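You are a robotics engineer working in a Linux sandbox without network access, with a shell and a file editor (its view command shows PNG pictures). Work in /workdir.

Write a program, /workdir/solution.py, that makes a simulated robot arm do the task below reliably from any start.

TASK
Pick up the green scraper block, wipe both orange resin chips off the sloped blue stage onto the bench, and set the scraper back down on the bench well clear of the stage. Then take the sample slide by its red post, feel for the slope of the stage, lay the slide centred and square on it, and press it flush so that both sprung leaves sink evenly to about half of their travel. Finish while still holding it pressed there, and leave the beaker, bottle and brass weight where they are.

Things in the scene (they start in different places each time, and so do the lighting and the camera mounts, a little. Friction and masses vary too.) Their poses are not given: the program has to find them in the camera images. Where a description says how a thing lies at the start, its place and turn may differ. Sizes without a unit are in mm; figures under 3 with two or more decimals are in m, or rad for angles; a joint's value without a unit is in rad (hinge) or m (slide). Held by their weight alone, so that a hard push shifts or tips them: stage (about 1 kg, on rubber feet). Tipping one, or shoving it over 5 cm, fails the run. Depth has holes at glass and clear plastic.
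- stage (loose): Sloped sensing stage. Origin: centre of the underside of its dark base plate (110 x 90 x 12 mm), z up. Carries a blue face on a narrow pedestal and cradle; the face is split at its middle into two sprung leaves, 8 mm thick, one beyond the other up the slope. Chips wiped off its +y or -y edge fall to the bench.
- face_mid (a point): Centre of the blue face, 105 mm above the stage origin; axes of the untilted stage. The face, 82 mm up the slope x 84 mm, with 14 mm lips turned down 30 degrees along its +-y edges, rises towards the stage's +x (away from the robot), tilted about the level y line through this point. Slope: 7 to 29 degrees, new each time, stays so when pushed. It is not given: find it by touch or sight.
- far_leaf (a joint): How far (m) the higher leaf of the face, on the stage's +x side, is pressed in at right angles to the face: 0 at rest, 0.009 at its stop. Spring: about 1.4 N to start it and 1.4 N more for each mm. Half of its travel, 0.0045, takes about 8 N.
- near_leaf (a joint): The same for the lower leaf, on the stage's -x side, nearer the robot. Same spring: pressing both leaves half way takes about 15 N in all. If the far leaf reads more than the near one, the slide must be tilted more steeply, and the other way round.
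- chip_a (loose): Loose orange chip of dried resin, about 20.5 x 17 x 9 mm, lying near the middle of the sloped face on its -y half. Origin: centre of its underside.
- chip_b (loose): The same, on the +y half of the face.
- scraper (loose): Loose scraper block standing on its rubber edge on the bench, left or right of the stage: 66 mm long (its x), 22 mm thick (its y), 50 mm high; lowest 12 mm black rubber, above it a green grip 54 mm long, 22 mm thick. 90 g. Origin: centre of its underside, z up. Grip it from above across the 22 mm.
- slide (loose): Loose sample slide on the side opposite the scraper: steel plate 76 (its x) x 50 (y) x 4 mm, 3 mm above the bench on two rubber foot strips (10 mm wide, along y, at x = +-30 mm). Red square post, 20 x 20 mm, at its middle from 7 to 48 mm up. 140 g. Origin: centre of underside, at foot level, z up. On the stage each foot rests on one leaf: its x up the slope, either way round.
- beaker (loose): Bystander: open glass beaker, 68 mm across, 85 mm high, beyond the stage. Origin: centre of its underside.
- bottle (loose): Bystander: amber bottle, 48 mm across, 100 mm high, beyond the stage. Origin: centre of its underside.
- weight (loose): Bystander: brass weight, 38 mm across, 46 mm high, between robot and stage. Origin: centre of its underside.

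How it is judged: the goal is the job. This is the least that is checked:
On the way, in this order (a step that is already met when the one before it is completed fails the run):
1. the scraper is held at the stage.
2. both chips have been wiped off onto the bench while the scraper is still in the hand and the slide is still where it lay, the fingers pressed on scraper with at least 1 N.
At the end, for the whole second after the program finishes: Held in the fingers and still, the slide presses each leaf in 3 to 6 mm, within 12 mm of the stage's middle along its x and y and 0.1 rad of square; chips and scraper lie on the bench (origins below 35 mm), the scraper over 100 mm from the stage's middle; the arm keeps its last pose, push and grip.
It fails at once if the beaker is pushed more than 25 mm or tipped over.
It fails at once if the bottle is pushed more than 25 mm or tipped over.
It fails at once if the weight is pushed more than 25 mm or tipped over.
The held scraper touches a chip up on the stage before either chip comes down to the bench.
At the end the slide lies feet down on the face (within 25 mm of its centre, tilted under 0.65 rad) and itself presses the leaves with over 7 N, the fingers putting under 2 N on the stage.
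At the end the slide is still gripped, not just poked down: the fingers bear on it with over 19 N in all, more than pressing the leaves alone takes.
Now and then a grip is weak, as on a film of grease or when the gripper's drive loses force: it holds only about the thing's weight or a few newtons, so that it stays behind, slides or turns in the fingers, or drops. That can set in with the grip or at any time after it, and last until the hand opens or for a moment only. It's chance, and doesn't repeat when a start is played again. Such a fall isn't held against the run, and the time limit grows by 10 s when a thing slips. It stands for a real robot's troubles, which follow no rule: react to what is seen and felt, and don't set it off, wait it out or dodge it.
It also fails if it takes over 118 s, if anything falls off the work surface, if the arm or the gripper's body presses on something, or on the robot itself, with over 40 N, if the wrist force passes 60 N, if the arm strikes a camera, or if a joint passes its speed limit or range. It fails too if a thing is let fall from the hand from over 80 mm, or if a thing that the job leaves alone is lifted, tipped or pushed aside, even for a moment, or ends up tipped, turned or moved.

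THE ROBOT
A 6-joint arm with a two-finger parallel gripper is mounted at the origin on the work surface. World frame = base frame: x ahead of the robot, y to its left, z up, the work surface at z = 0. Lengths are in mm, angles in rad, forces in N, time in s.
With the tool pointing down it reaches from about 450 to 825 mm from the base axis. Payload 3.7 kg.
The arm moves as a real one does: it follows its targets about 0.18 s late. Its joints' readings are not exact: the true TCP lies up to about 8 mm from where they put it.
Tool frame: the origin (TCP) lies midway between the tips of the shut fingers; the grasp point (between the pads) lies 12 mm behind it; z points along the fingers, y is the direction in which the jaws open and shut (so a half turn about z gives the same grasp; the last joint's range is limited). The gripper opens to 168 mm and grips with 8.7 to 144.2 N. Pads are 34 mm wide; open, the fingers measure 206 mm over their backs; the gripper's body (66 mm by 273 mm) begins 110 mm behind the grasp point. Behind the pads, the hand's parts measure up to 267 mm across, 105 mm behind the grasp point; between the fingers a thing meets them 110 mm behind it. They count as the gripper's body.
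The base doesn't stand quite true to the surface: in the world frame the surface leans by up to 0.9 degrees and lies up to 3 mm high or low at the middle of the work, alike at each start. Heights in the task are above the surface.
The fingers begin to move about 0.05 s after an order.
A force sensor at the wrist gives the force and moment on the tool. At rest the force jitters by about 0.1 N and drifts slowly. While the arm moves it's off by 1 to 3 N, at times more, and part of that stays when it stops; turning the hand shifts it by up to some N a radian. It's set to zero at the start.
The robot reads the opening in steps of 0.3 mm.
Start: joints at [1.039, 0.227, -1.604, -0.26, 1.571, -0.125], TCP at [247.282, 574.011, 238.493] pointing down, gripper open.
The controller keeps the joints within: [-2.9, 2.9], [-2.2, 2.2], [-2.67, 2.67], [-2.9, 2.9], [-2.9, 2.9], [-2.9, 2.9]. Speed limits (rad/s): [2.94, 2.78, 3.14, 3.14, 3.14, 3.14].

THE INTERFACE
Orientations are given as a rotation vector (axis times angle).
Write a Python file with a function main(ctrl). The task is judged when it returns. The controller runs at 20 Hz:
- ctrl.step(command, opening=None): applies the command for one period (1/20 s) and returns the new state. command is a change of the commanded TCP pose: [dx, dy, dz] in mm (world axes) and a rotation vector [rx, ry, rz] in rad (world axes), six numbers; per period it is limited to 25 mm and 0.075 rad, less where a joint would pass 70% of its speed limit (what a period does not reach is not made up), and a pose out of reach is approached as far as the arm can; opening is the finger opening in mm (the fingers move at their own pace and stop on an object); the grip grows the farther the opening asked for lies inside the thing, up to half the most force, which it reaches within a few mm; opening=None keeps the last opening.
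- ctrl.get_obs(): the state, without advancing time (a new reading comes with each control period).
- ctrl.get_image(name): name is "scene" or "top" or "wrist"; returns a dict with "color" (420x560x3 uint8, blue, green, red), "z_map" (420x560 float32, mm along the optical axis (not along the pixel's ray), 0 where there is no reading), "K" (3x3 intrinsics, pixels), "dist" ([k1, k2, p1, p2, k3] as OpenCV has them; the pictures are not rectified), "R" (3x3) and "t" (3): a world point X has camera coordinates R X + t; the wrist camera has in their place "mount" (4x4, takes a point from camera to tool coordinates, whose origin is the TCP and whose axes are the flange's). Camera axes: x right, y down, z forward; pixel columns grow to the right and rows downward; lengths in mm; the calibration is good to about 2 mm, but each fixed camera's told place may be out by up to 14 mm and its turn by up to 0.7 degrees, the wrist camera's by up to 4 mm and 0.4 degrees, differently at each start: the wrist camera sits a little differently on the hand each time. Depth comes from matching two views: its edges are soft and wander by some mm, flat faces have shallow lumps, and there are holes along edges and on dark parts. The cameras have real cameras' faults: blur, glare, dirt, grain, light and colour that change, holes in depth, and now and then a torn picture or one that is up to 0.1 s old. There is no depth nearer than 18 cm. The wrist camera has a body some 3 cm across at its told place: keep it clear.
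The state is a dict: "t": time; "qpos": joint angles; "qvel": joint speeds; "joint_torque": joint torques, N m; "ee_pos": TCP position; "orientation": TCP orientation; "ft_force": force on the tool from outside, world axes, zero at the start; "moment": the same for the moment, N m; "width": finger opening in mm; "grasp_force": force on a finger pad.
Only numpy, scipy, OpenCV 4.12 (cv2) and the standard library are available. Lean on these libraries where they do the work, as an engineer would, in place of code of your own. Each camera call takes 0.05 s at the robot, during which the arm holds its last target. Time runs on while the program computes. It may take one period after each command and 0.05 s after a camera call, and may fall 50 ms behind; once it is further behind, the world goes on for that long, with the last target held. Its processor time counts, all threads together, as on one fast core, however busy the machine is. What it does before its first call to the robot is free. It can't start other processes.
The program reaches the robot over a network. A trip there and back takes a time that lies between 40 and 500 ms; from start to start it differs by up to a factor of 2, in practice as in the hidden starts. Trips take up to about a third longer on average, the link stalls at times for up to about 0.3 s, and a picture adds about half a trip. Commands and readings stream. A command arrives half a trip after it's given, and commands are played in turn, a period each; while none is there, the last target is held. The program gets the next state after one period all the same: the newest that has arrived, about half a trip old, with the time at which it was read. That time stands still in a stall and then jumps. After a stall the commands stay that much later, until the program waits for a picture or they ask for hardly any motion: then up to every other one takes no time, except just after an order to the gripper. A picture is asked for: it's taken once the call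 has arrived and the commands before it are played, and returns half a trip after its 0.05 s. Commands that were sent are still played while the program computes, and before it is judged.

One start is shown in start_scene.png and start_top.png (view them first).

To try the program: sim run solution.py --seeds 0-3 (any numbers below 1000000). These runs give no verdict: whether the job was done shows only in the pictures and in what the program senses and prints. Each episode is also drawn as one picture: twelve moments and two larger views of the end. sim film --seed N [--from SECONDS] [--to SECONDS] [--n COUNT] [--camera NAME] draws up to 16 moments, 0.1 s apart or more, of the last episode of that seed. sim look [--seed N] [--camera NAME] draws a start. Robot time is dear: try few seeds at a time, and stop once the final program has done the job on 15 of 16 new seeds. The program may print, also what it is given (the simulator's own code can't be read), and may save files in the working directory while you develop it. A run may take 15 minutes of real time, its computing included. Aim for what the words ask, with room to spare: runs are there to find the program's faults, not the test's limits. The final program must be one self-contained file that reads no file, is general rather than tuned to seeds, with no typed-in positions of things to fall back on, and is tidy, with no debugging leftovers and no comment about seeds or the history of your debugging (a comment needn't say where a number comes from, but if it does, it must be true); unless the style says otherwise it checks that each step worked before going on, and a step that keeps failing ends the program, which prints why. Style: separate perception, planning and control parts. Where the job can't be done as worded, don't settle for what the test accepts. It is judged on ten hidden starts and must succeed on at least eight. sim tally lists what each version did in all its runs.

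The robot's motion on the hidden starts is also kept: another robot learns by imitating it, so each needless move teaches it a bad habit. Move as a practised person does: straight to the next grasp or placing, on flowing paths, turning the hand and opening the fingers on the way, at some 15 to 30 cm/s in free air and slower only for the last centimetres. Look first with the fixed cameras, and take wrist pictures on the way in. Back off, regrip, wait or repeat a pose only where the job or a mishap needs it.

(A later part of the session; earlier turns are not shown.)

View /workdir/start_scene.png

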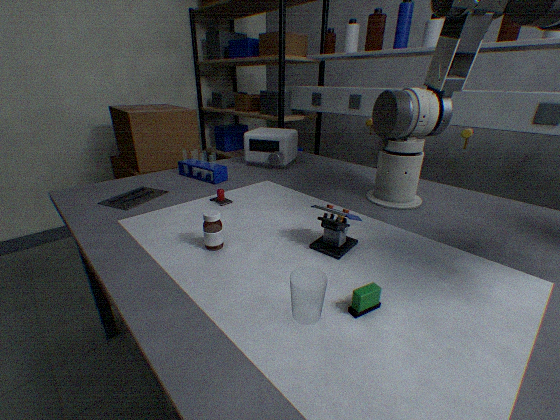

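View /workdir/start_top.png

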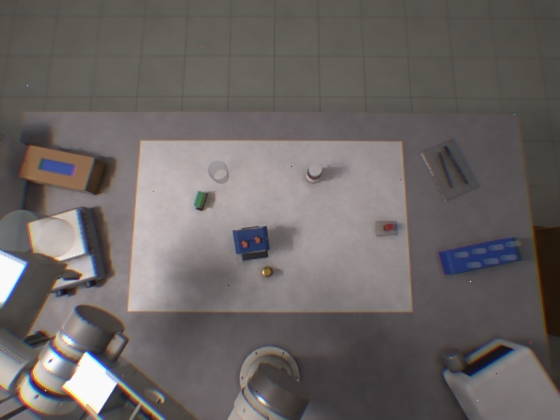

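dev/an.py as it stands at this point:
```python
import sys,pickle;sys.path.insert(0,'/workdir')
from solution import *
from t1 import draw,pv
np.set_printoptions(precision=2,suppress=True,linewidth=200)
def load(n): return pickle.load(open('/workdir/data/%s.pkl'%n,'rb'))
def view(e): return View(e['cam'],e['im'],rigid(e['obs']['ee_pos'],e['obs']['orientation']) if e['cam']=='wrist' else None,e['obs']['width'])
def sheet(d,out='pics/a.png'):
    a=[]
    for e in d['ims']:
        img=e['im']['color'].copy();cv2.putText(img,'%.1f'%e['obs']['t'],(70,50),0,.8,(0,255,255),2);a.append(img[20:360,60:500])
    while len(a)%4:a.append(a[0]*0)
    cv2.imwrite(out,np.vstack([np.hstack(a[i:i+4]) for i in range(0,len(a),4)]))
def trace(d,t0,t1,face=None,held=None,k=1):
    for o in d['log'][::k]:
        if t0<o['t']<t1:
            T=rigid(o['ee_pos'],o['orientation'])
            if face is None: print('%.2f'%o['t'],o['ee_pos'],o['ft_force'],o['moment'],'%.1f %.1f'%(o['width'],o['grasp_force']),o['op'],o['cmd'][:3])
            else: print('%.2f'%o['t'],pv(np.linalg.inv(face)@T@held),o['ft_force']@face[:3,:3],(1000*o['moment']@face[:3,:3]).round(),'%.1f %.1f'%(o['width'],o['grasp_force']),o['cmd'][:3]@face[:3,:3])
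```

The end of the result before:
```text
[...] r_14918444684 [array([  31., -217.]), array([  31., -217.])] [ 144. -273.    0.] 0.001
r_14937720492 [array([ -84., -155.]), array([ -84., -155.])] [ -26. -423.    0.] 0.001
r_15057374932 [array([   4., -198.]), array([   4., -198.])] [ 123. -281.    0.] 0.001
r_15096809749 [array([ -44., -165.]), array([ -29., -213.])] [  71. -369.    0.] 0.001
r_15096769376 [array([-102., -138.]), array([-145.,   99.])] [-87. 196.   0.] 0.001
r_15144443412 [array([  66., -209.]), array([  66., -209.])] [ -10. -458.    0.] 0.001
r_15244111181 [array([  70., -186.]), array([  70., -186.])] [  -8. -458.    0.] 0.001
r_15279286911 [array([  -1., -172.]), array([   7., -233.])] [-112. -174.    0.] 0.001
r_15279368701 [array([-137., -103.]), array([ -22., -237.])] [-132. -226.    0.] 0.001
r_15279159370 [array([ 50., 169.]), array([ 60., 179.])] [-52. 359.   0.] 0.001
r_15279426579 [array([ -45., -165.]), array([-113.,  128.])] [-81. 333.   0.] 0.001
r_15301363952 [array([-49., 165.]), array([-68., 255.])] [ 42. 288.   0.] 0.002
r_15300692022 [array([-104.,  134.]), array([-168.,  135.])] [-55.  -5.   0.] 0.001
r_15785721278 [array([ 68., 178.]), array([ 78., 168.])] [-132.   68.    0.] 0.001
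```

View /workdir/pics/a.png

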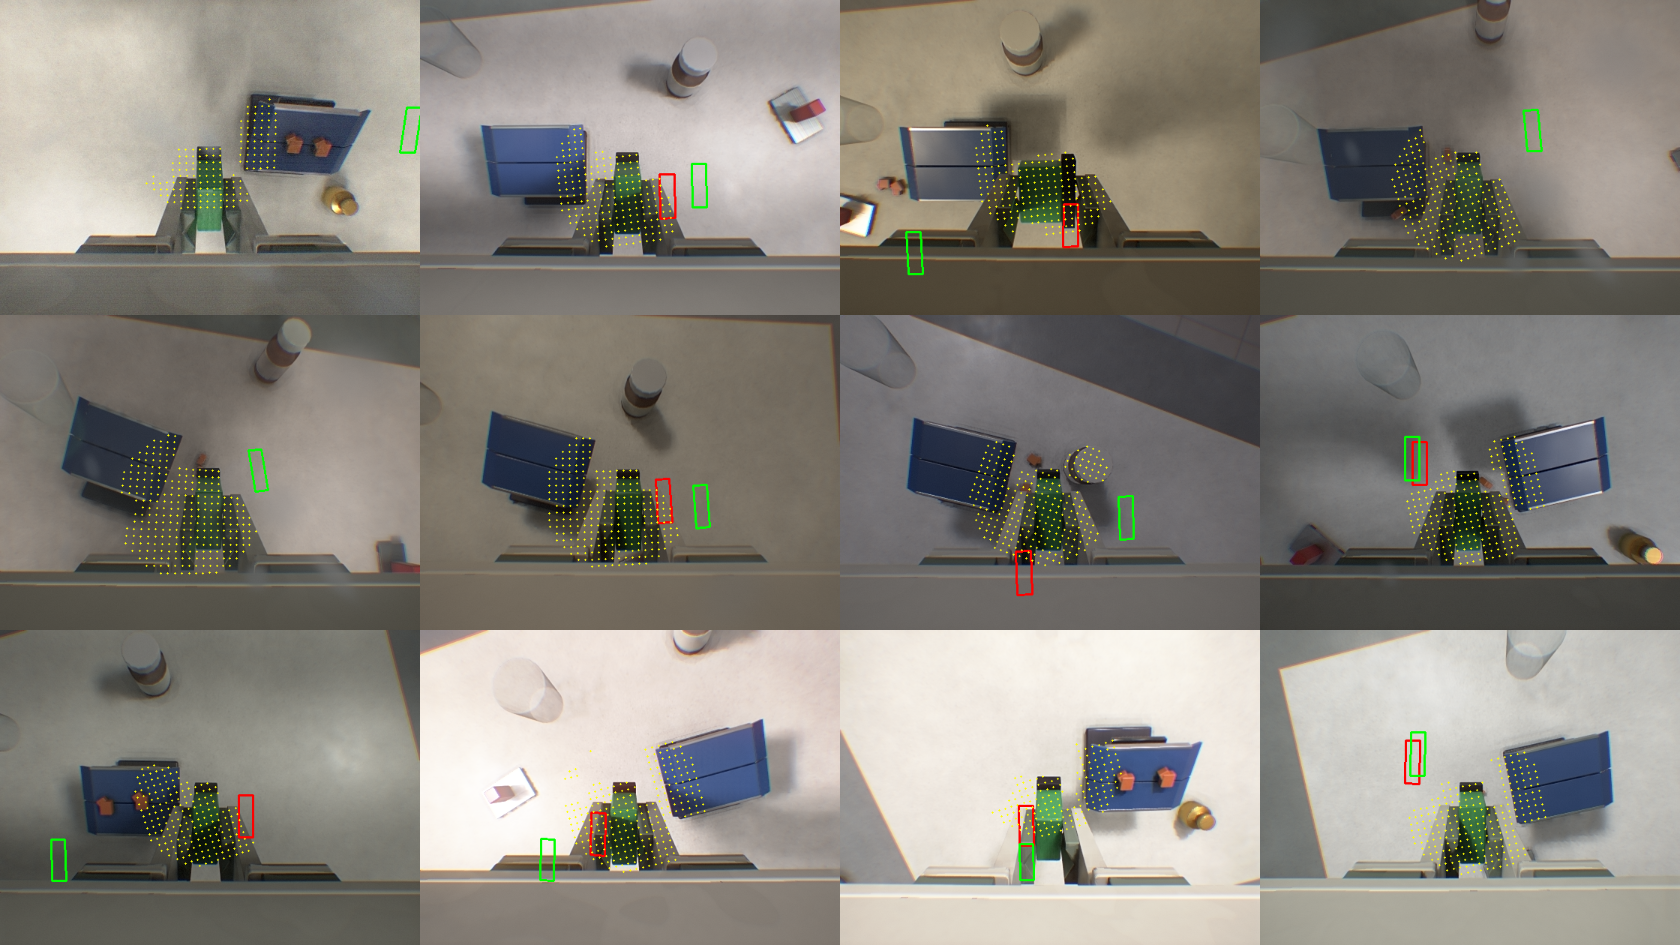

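```bash
cd /workdir/dev; python3 - <<'E'
from an import *
tiles=[]
for n in ('r_15300692022','r_15785721278'):
    d=load(n); View._rays.clear()
    for e in d['ims']:
        print(n,e['cam'],'%.1f'%e['obs']['t'],e['model'],e['obs']['ee_pos'].round(),{k:v[:3,3].round().tolist() for k,v in e['places'].items()},None if e['face'] is None else e['face'][:3,3].round())
    tiles.append(d['ims'][0]['im']['color'])
cv2.imwrite('../pics/a.png',np.hstack(tiles))
E
```

View /workdir/pics/a.png

```text
r_15300692022 top 0.4 None [247. 574. 238.] {} None
r_15300692022 wrist 3.5 None [557. 291.  99.] {'scraper': [539.0, 271.0, 0.0], 'slide': [414.0, 132.0, 0.0]} [469. 120. 105.]
r_15300692022 wrist 7.0 scraper [532. 276.  50.] {'slide': [414.0, 132.0, 0.0]} [469. 120. 105.]
r_15300692022 wrist 8.0 None [531. 276.  49.] {'slide': [414.0, 132.0, 0.0]} [469. 120. 105.]
r_15300692022 wrist 9.6 None [557. 297.  99.] {'slide': [414.0, 132.0, 0.0], 'scraper': [538.0, 278.0, 0.0]} [469. 120. 105.]
r_15300692022 wrist 14.3 scraper [463. 229. 145.] {'slide': [414.0, 132.0, 0.0]} [469. 120. 105.]
r_15300692022 wrist 17.7 scraper [409.  34. 145.] {'slide': [414.0, 132.0, 0.0]} [461. 126. 102.]
r_15300692022 wrist 22.1 None [429. 145. 147.] {'slide': [414.0, 132.0, 0.0], 'scraper': [470.0, -60.0, -2.0]} [463. 127. 103.]
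r_15300692022 wrist 22.7 None [429. 146. 147.] {'slide': [414.0, 132.0, 0.0], 'scraper': [470.0, -60.0, -2.0]} [463. 127. 103.]
r_15300692022 wrist 23.6 None [429. 146. 147.] {'scraper': [470.0, -60.0, -2.0]} [463. 127. 103.]
r_15300692022 wrist 26.8 None [ 534. -242.   94.] {'scraper': [470.0, -60.0, -2.0], 'slide': [546.0, -272.0, 0.0]} [463. 127. 103.]
r_15300692022 wrist 37.2 None [ 519. -191.   94.] {'scraper': [470.0, -60.0, -2.0], 'slide': [500.0, -200.0, -3.0]} [463. 127. 103.]
r_15300692022 wrist 42.2 slide [402.  37. 142.] {'scraper': [470.0, -60.0, -2.0]} [463. 127. 103.]
r_15300692022 wrist 45.4 slide [455. 128. 117.] {'scraper': [470.0, -60.0, -2.0]} [463. 127. 102.]
r_15785721278 top 0.3 None [247. 574. 238.] {} None
r_15785721278 wrist 4.9 None [ 470. -281.  104.] {'scraper': [470.0, -281.0, 0.0], 'slide': [440.0, 199.0, 0.0]} [597. 154. 105.]
r_15785721278 wrist 9.8 scraper [571.  51. 151.] {'slide': [440.0, 199.0, 0.0]} [597. 154. 105.]
r_15785721278 wrist 13.0 scraper [555. 235. 143.] {'slide': [440.0, 199.0, 0.0]} [573. 132.  98.]
r_15785721278 wrist 17.3 None [441. 186.  99.] {'slide': [440.0, 199.0, 0.0], 'scraper': [560.0, 300.0, -7.0]} [573. 130.  98.]
r_15785721278 wrist 22.1 slide [542. 233. 141.] {'scraper': [560.0, 300.0, -7.0]} [573. 130.  98.]
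r_15785721278 wrist 25.1 slide [567. 133. 113.] {'scraper': [560.0, 300.0, -7.0]} [574. 131.  99.]
r_15785721278 wrist 26.6 slide [567. 133. 112.] {'scraper': [560.0, 300.0, -7.0]} [574. 131.  99.]
```

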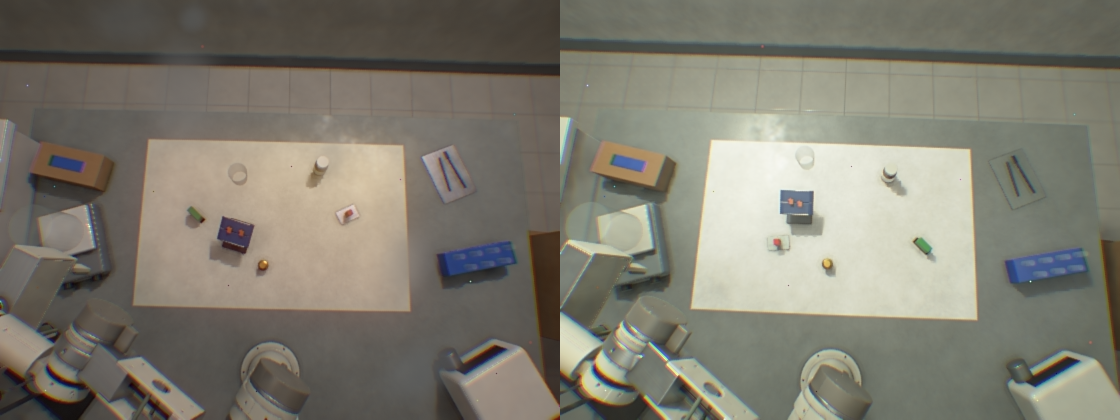

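```bash
cd /workdir/dev; python3 - <<'E'
from an import *
d=load('r_15300692022'); top=view(d['ims'][0]); face=spot_stage(top); fx=spot_obstacles(top)
off=np.linalg.norm(fx[:,:2]-face[:2,3],axis=1)>80
lk=np.vstack([fx[off&(fx[:,2]>85)],disc(face[:3,3],55,105)])
s=spot_thing(top,'slide',lk); print(s.pose[:3,3],s.strength)
E
cd /workdir; md5sum solution.py; sim run solution.py --seeds 200-203
```

```text
[ 546.02 -281.63    0.  ] 0.12304636836051941
9862b0858c3c7e27fe7963bf379e2537  solution.py
seed 200: ran (29.12 s, 0.58 s of it while the program computed)
  peaks (forces smoothed over 0.04 s; joint_speed as a share of its limit): {'wrist_N': 17.76, 'joint_speed': 0.46}
  printed:
    [  7.7 s] gripped the scraper
    [ 14.3 s] wiped the chips off
    [ 16.6 s] set the scraper down
    [ 21.2 s] gripped the slide
    [ 27.4 s] pressing with 15.5 N: far leaf in 4.6 mm, near leaf 4.6 mm, slide 0.8 mm off centre and 0.003 rad off square
seed 201: ran (31.02 s, 0.49 s of it while the program computed)
  peaks (forces smoothed over 0.04 s; joint_speed as a share of its limit): {'wrist_N': 31.2, 'joint_speed': 0.41}
  printed:
    [  7.5 s] gripped the scraper
    [ 13.4 s] wiped the chips off
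    [ 15.8 s] mishap: the hand ran into something
    [ 18.6 s] set the scraper down
    [ 22.5 s] gripped the slide
    [ 29.5 s] pressing with 14.8 N: far leaf in 4.8 mm, near leaf 4.9 mm, slide 0.2 mm off centre and 0.008 rad off square
seed 202: ran (35.23 s, 0.47 s of it while the program computed)
  peaks (forces smoothed over 0.04 s; joint_speed as a share of its limit): {'wrist_N': 36.31, 'joint_speed': 0.25}
  printed:
    [  7.5 s] gripped the scraper
    [ 13.5 s] wiped the chips off
    [ 16.1 s] mishap: the hand ran into something
    [ 19.3 s] mishap: the scraper fell
    [ 22.2 s] mishap: the scraper fell
    [ 25.0 s] mishap: the scraper fell
    [ 27.9 s] mishap: the scraper fell
    [ 30.8 s] mishap: the scraper fell
    [ 33.8 s] mishap: the scraper fell
    Stopped: too many mishaps, the last being that the scraper fell.
seed 203: ran (32.72 s, 0.43 s of it while the program computed)
  peaks (forces smoothed over 0.04 s; joint_speed as a share of its limit): {'wrist_N': 17.44, 'joint_speed': 0.35}
  printed:
    [  6.5 s] gripped the scraper
    [ 12.4 s] wiped the chips off
    [ 14.5 s] set the scraper down
    [ 19.2 s] gripped the slide
    [ 19.6 s] mishap: the fingers no longer press on the thing
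    [ 23.8 s] gripped the slide
    [ 31.1 s] pressing with 14.7 N: far leaf in 4.3 mm, near leaf 4.7 mm, slide 0.2 mm off centre and 0.015 rad off square
seed 200 drawn, picture: /workdir/pics/film_49_200.png
seed 201 drawn, picture: /workdir/pics/film_49_201.png
seed 202 drawn, picture: /workdir/pics/film_49_202.png
seed 203 drawn, picture: /workdir/pics/film_49_203.png
4 run
```

```bash
cd /workdir; sim film --seed 201 --from 13 --to 17.5 --n 12; sim film --seed 202 --from 13 --to 19.5 --n 12
```

View /workdir/pics/film_49_202.png

```text
picture: /workdir/pics/part_1_201.png
picture: /workdir/pics/part_2_202.png
```

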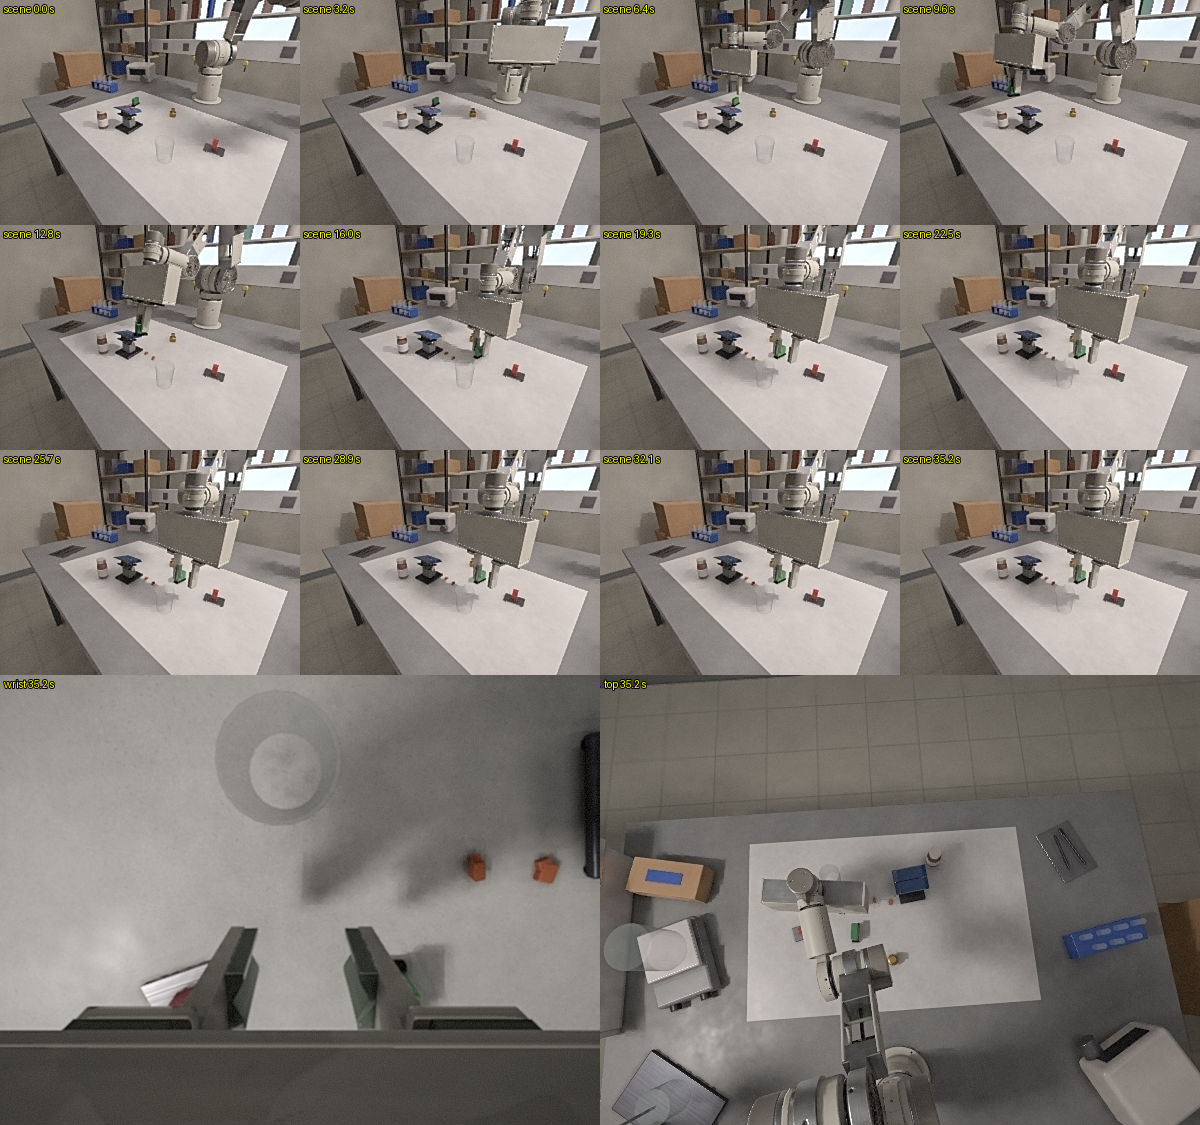

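```bash
cd /workdir; sim run dev/run.py --seeds 201-202 | grep -v "DBG fit"; cd dev; python3 - <<'E'
from an import *
import glob,os,time
fs=sorted(glob.glob('../data/r_*.pkl'),key=os.path.getmtime)[-24:]
for f in fs:
    d=load(os.path.basename(f)[:-4]); L=d['log']
    for i in range(1,len(L)):
        if L[i]['op']>L[i-1]['op']+20 and 19<L[i]['width']<26 and L[i]['ee_pos'][2]<60:
            es=[e for e in d['ims'] if e['i']<=i and e['cam']=='wrist']; e=es[-1]
            if e['model']!='scraper': continue
            View._rays.clear(); v=view(e); top=view(d['ims'][0])
            w=L[i-25:i+8]; F=np.array([o['ft_force'] for o in w]); j=F[:,2].argmax()
            print(f[8:-4],'t %.1f'%L[i]['t'],'Fmax',F[j],'F0',F[0],'pos',w[j]['ee_pos'].round(1),'from',v.tool[:3,3].round(),'tilt %.0f'%np.degrees(np.arccos(-v.tool[2,2])),'bench %.1f'%v.bench_point[2],'topn',(top.bench_normal*1000).round(), 'pick z',[round(o['ee_pos'][2],1) for o in L if o['grasp_force']>30][:1])
E
```

```text
seed 201: ran (31.02 s, 0.49 s of it while the program computed)
  peaks (forces smoothed over 0.04 s; joint_speed as a share of its limit): {'wrist_N': 39.4, 'joint_speed': 0.41}
  printed:
    [  7.4 s] gripped the scraper
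    DBG held [-1.22, 1.2, 0.83, 1.36, 0.05, -0.94]
    DBG face [634.29, -23.71, 94.09, 2.85, -21.64, 0.22]
    DBG held [0.08, -0.29, -0.02, -1.56, -0.42, 0.13]
    DBG face [633.37, -25.42, 95.01, 3.47, -21.75, -0.07]
    [ 13.3 s] wiped the chips off
    [ 15.7 s] mishap: the hand ran into something
    DBG held [0.19, 0.33, 0.0, 1.03, -0.19, 1.17]
    [ 18.5 s] set the scraper down
    [ 22.5 s] gripped the slide
    DBG held [-1.82, 1.82, 0.54, 0.47, 0.56, -0.47]
    DBG face [631.96, -26.52, 94.66, 3.67, -21.58, -0.17]
    DBG held [-0.09, -0.67, -0.1, -0.12, -0.06, -0.1]
    DBG near px 356 y0 1.4499656634011306
    DBG slide [0.01, -0.25, -4.38, -0.08, -0.22, -0.05] leaves 4.1863837577195655 4.41963961241015
    DBG force [-2.81  2.85 13.35]
    DBG held [0.07, 0.54, 0.05, -0.22, 0.04, -0.09]
    DBG near px 375 y0 1.2434022832135503
    DBG slide [0.13, 0.31, -4.79, -0.31, -0.04, -0.13] leaves 4.6780084495675025 4.834952765896561
    DBG force [-4.51  2.37 14.79]
    [ 29.5 s] pressing with 14.8 N: far leaf in 4.7 mm, near leaf 4.8 mm, slide 0.3 mm off centre and 0.005 rad off square
    REC r_16015204298
seed 202: ran (39.41 s, 0.62 s of it while the program computed)
  peaks (forces smoothed over 0.04 s; joint_speed as a share of its limit): {'wrist_N': 45.6, 'joint_speed': 0.51}
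  printed:
    [  7.4 s] gripped the scraper
    [  7.9 s] mishap: the fingers no longer press on the thing
    DBG held [-5.7, 0.86, -12.47, -1.04, -0.44, -1.23]
    [ 12.3 s] gripped the scraper
    [ 13.7 s] mishap: the fingers no longer press on the thing
    DBG held [-0.53, 2.62, -2.93, 2.01, 2.35, -1.78]
    DBG held [0.4, -0.29, -0.08, -2.76, -0.17, 1.03]
    DBG face [623.81, -80.41, 95.32, 7.58, -13.29, -0.07]
    DBG held [-0.16, 0.74, 0.01, 3.11, -0.54, -0.28]
    DBG face [623.2, -79.87, 95.81, 6.91, -13.35, 0.17]
    [ 19.6 s] wiped the chips off
    [ 21.7 s] set the scraper down
    [ 22.4 s] mishap: the hand ran into something
    [ 29.6 s] gripped the slide
    DBG held [0.01, 3.74, 0.73, 0.26, 0.07, -1.0]
    DBG face [622.25, -80.69, 95.78, 7.17, -13.41, 0.14]
    DBG held [0.04, -1.05, -0.11, 0.46, -0.07, -0.15]
    DBG near px 504 y0 0.24971769183066292
    DBG slide [0.55, -0.86, -3.97, 0.5, -0.29, -0.16] leaves 3.839638869910159 4.1169047414326325
    DBG force [-1.28  2.79 12.7 ]
    DBG held [0.13, 0.46, 0.02, -0.67, -0.01, 0.06]
    DBG near px 525 y0 0.36045537558553403
    DBG slide [0.62, -0.37, -4.86, -0.19, -0.13, -0.05] leaves 4.73391998095113 4.903752857091864
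    DBG force [-0.    1.88 15.01]
    [ 37.7 s] pressing with 15.0 N: far leaf in 4.7 mm, near leaf 4.9 mm, slide 0.7 mm off centre and 0.003 rad off square
    REC r_16015214552
seed 201 drawn, picture: /workdir/pics/film_51_201.png
seed 202 drawn, picture: /workdir/pics/film_51_202.png
2 run
r_004373759 t 12.5 Fmax [-0.6   2.43  1.88] F0 [ 0.11 -0.31 -0.84] pos [503.1  11.9 125.1] from [506.  26. 140.] tilt 12 bench -7.3 topn [  -5.   -4. 1000.] pick z [np.float64(17.4)]
r_14490027223 t 19.9 Fmax [0.18 0.84 1.53] F0 [-0.03 -0.16 -0.64] pos [469.  -39.6 119.7] from [442.   8. 142.] tilt 4 bench -9.0 topn [  10.   -3. 1000.] pick z [np.float64(17.0)]
r_14533089622 t 15.2 Fmax [-0.18  0.83  1.09] F0 [ 0.02  1.   -3.05] pos [534.5 128.7  56.4] from [533. 128.  64.] tilt 5 bench -4.5 topn [  -2.  -11. 1000.] pick z [np.float64(18.5)]
r_14533089622 t 22.5 Fmax [-1.3  -1.67  1.69] F0 [-0.28  0.42 -0.97] pos [479.3  90.9 125. ] from [473.  74. 146.] tilt 9 bench -3.7 topn [  -2.  -11. 1000.] pick z [np.float64(18.5)]
r_14567226131 t 12.9 Fmax [1.16 2.37 1.47] F0 [ 0.42  0.83 -0.96] pos [ 521.3 -163.4  130.6] from [ 524. -153.  143.] tilt 9 bench -7.5 topn [  -6.   -7. 1000.] pick z [np.float64(17.7)]
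r_14612946866 t 12.6 Fmax [0.62 1.24 0.42] F0 [-0.28  0.52 -1.35] pos [ 590.8 -183.3  126.6] from [ 598. -173.  138.] tilt 21 bench -8.2 topn [   3.   -3. 1000.] pick z [np.float64(17.5)]
r_14848985946 t 12.9 Fmax [1.9  1.32 0.88] F0 [ 0.44  0.83 -0.97] pos [ 513.2 -173.5  111.7] from [ 525. -153.  143.] tilt 9 bench -7.5 topn [  -6.   -7. 1000.] pick z [np.float64(17.7)]
r_14918444684 t 13.8 Fmax [-1.08  1.74  0.63] F0 [-0.07 -0.59 -0.8 ] pos [441.5 -72.5 126. ] from [429. -49. 138.] tilt 5 bench -3.0 topn [   2.    4. 1000.] pick z [np.float64(22.3)]
r_14937720492 t 22.4 Fmax [-1.36 -1.49  1.31] F0 [-1.18 -1.13 -1.39] pos [599.2  72.1 181.2] from [673. 201. 138.] tilt 19 bench -5.9 topn [   9.   -9. 1000.] pick z [np.float64(19.0)]
r_15057374932 t 8.7 Fmax [-0.25 -1.73  2.04] F0 [-0.45 -1.91  1.68] pos [609.9 222.8  22.2] from [610. 223.  41.] tilt 23 bench -2.6 topn [   2.    4. 1000.] pick z [np.float64(22.4)]
r_15057374932 t 20.6 Fmax [ 1.31 -0.18  1.55] F0 [ 0.33 -0.11 -0.95] pos [ 460.7 -113.6   88.9] from [429. -49. 137.] tilt 5 bench -4.1 topn [   2.    4. 1000.] pick z [np.float64(22.4)]
r_15096809749 t 30.2 Fmax [-6.62  2.23 11.1 ] F0 [-0.41  0.02 -0.89] pos [ 509.9 -130.9   16.8] from [530. -70. 142.] tilt 20 bench -7.1 topn [   3.    4. 1000.] pick z [np.float64(19.2)]
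r_15144443412 t 12.9 Fmax [-11.77   2.06  22.51] F0 [ 0.5  -0.29 -1.17] pos [459.8 -59.9  18.5] from [513. -18. 134.] tilt 27 bench -6.0 topn [   3.  -11. 1000.] pick z [np.float64(20.2)]
r_15244111181 t 12.9 Fmax [-11.17   1.76  23.68] F0 [ 0.3  -0.31 -1.17] pos [460.3 -60.4  18.6] from [521. -21. 138.] tilt 27 bench -6.1 topn [   3.  -11. 1000.] pick z [np.float64(20.2)]
r_15279286911 t 13.0 Fmax [-0.6   1.25  0.68] F0 [ 0.57  0.22 -0.76] pos [ 531.8 -111.1  137. ] from [ 532. -107.  142.] tilt 20 bench -7.8 topn [  -4.  -12. 1000.] pick z [np.float64(17.5)]
r_15279368701 t 12.6 Fmax [-1.78  1.99  2.97] F0 [0.93 0.49 0.32] pos [ 512.4 -130.2   13.6] from [ 639. -105.  140.] tilt 17 bench -10.5 topn [   0.   -5. 1000.] pick z [np.float64(14.9)]
r_15279159370 t 14.6 Fmax [-1.37 -0.74  1.2 ] F0 [-0.03 -0.2  -1.25] pos [492.9 135.9 141.2] from [486. 130. 145.] tilt 16 bench -5.7 topn [   7.    6. 1000.] pick z [np.float64(16.5)]
r_15279426579 t 9.1 Fmax [ 1.28 -0.71  0.45] F0 [ 1.01 -0.3   0.36] pos [ 563.  -313.8   14.8] from [ 563. -313.   34.] tilt 0 bench -9.4 topn [   1.   -8. 1000.] pick z [np.float64(15.3)]
r_15279426579 t 18.7 Fmax [-0.9  -0.69  0.93] F0 [ 0.15  0.17 -1.55] pos [573.   46.6 118.1] from [551.  33. 141.] tilt 13 bench -7.9 topn [   1.   -8. 1000.] pick z [np.float64(15.3)]
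r_15301363952 t 14.2 Fmax [-1.28 -1.84  0.76] F0 [-0.14 -0.02 -1.26] pos [500.8  37.5 120.5] from [508.  22. 141.] tilt 15 bench -8.0 topn [   7.   -8. 1000.] pick z [np.float64(14.9)]
r_15300692022 t 19.4 Fmax [-2.09  1.89  0.98] F0 [-0.59 -0.38 -1.05] pos [425.2   9.3 126.9] from [409.  34. 145.] tilt 7 bench -1.8 topn [   3.   -3. 1000.] pick z [np.float64(22.5)]
r_15763956316 t 10.7 Fmax [ 0.38 -0.59  1.53] F0 [-1.12  1.02 -0.03] pos [560.8 -77.6 182.9] from [519. 101. 143.] tilt 10 bench -7.5 topn [   8.    2. 1000.] pick z [np.float64(18.7)]
r_15785721278 t 14.6 Fmax [-0.26 -1.61  1.31] F0 [ 0.38 -0.27 -1.  ] pos [555.5 238.6 141.1] from [555. 235. 143.] tilt 14 bench -6.8 topn [  -3.  -13. 1000.] pick z [np.float64(14.8)]
r_16015204298 t 18.4 Fmax [ 1.22 -0.32  2.24] F0 [ 0.34  0.36 -2.6 ] pos [452.6 182.1  85.5] from [471. 148.  34.] tilt 1 bench -8.4 topn [   3.   -9. 1000.] pick z [np.float64(11.4)]
r_16015214552 t 9.6 Fmax [-0.05 -0.65  0.42] F0 [ 0.18 -0.59  0.35] pos [ 423.2 -273.4   15.8] from [ 423. -273.   27.] tilt 0 bench -8.5 topn [  -4.   -4. 1000.] pick z [np.float64(16.2)]
r_16015214552 t 21.5 Fmax [ 0.82 -0.39  0.58] F0 [ 0.18 -0.12 -1.03] pos [580.8  25.4 138.1] from [593.  15. 144.] tilt 16 bench -8.8 topn [  -4.   -4. 1000.] pick z [np.float64(16.2)]
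```

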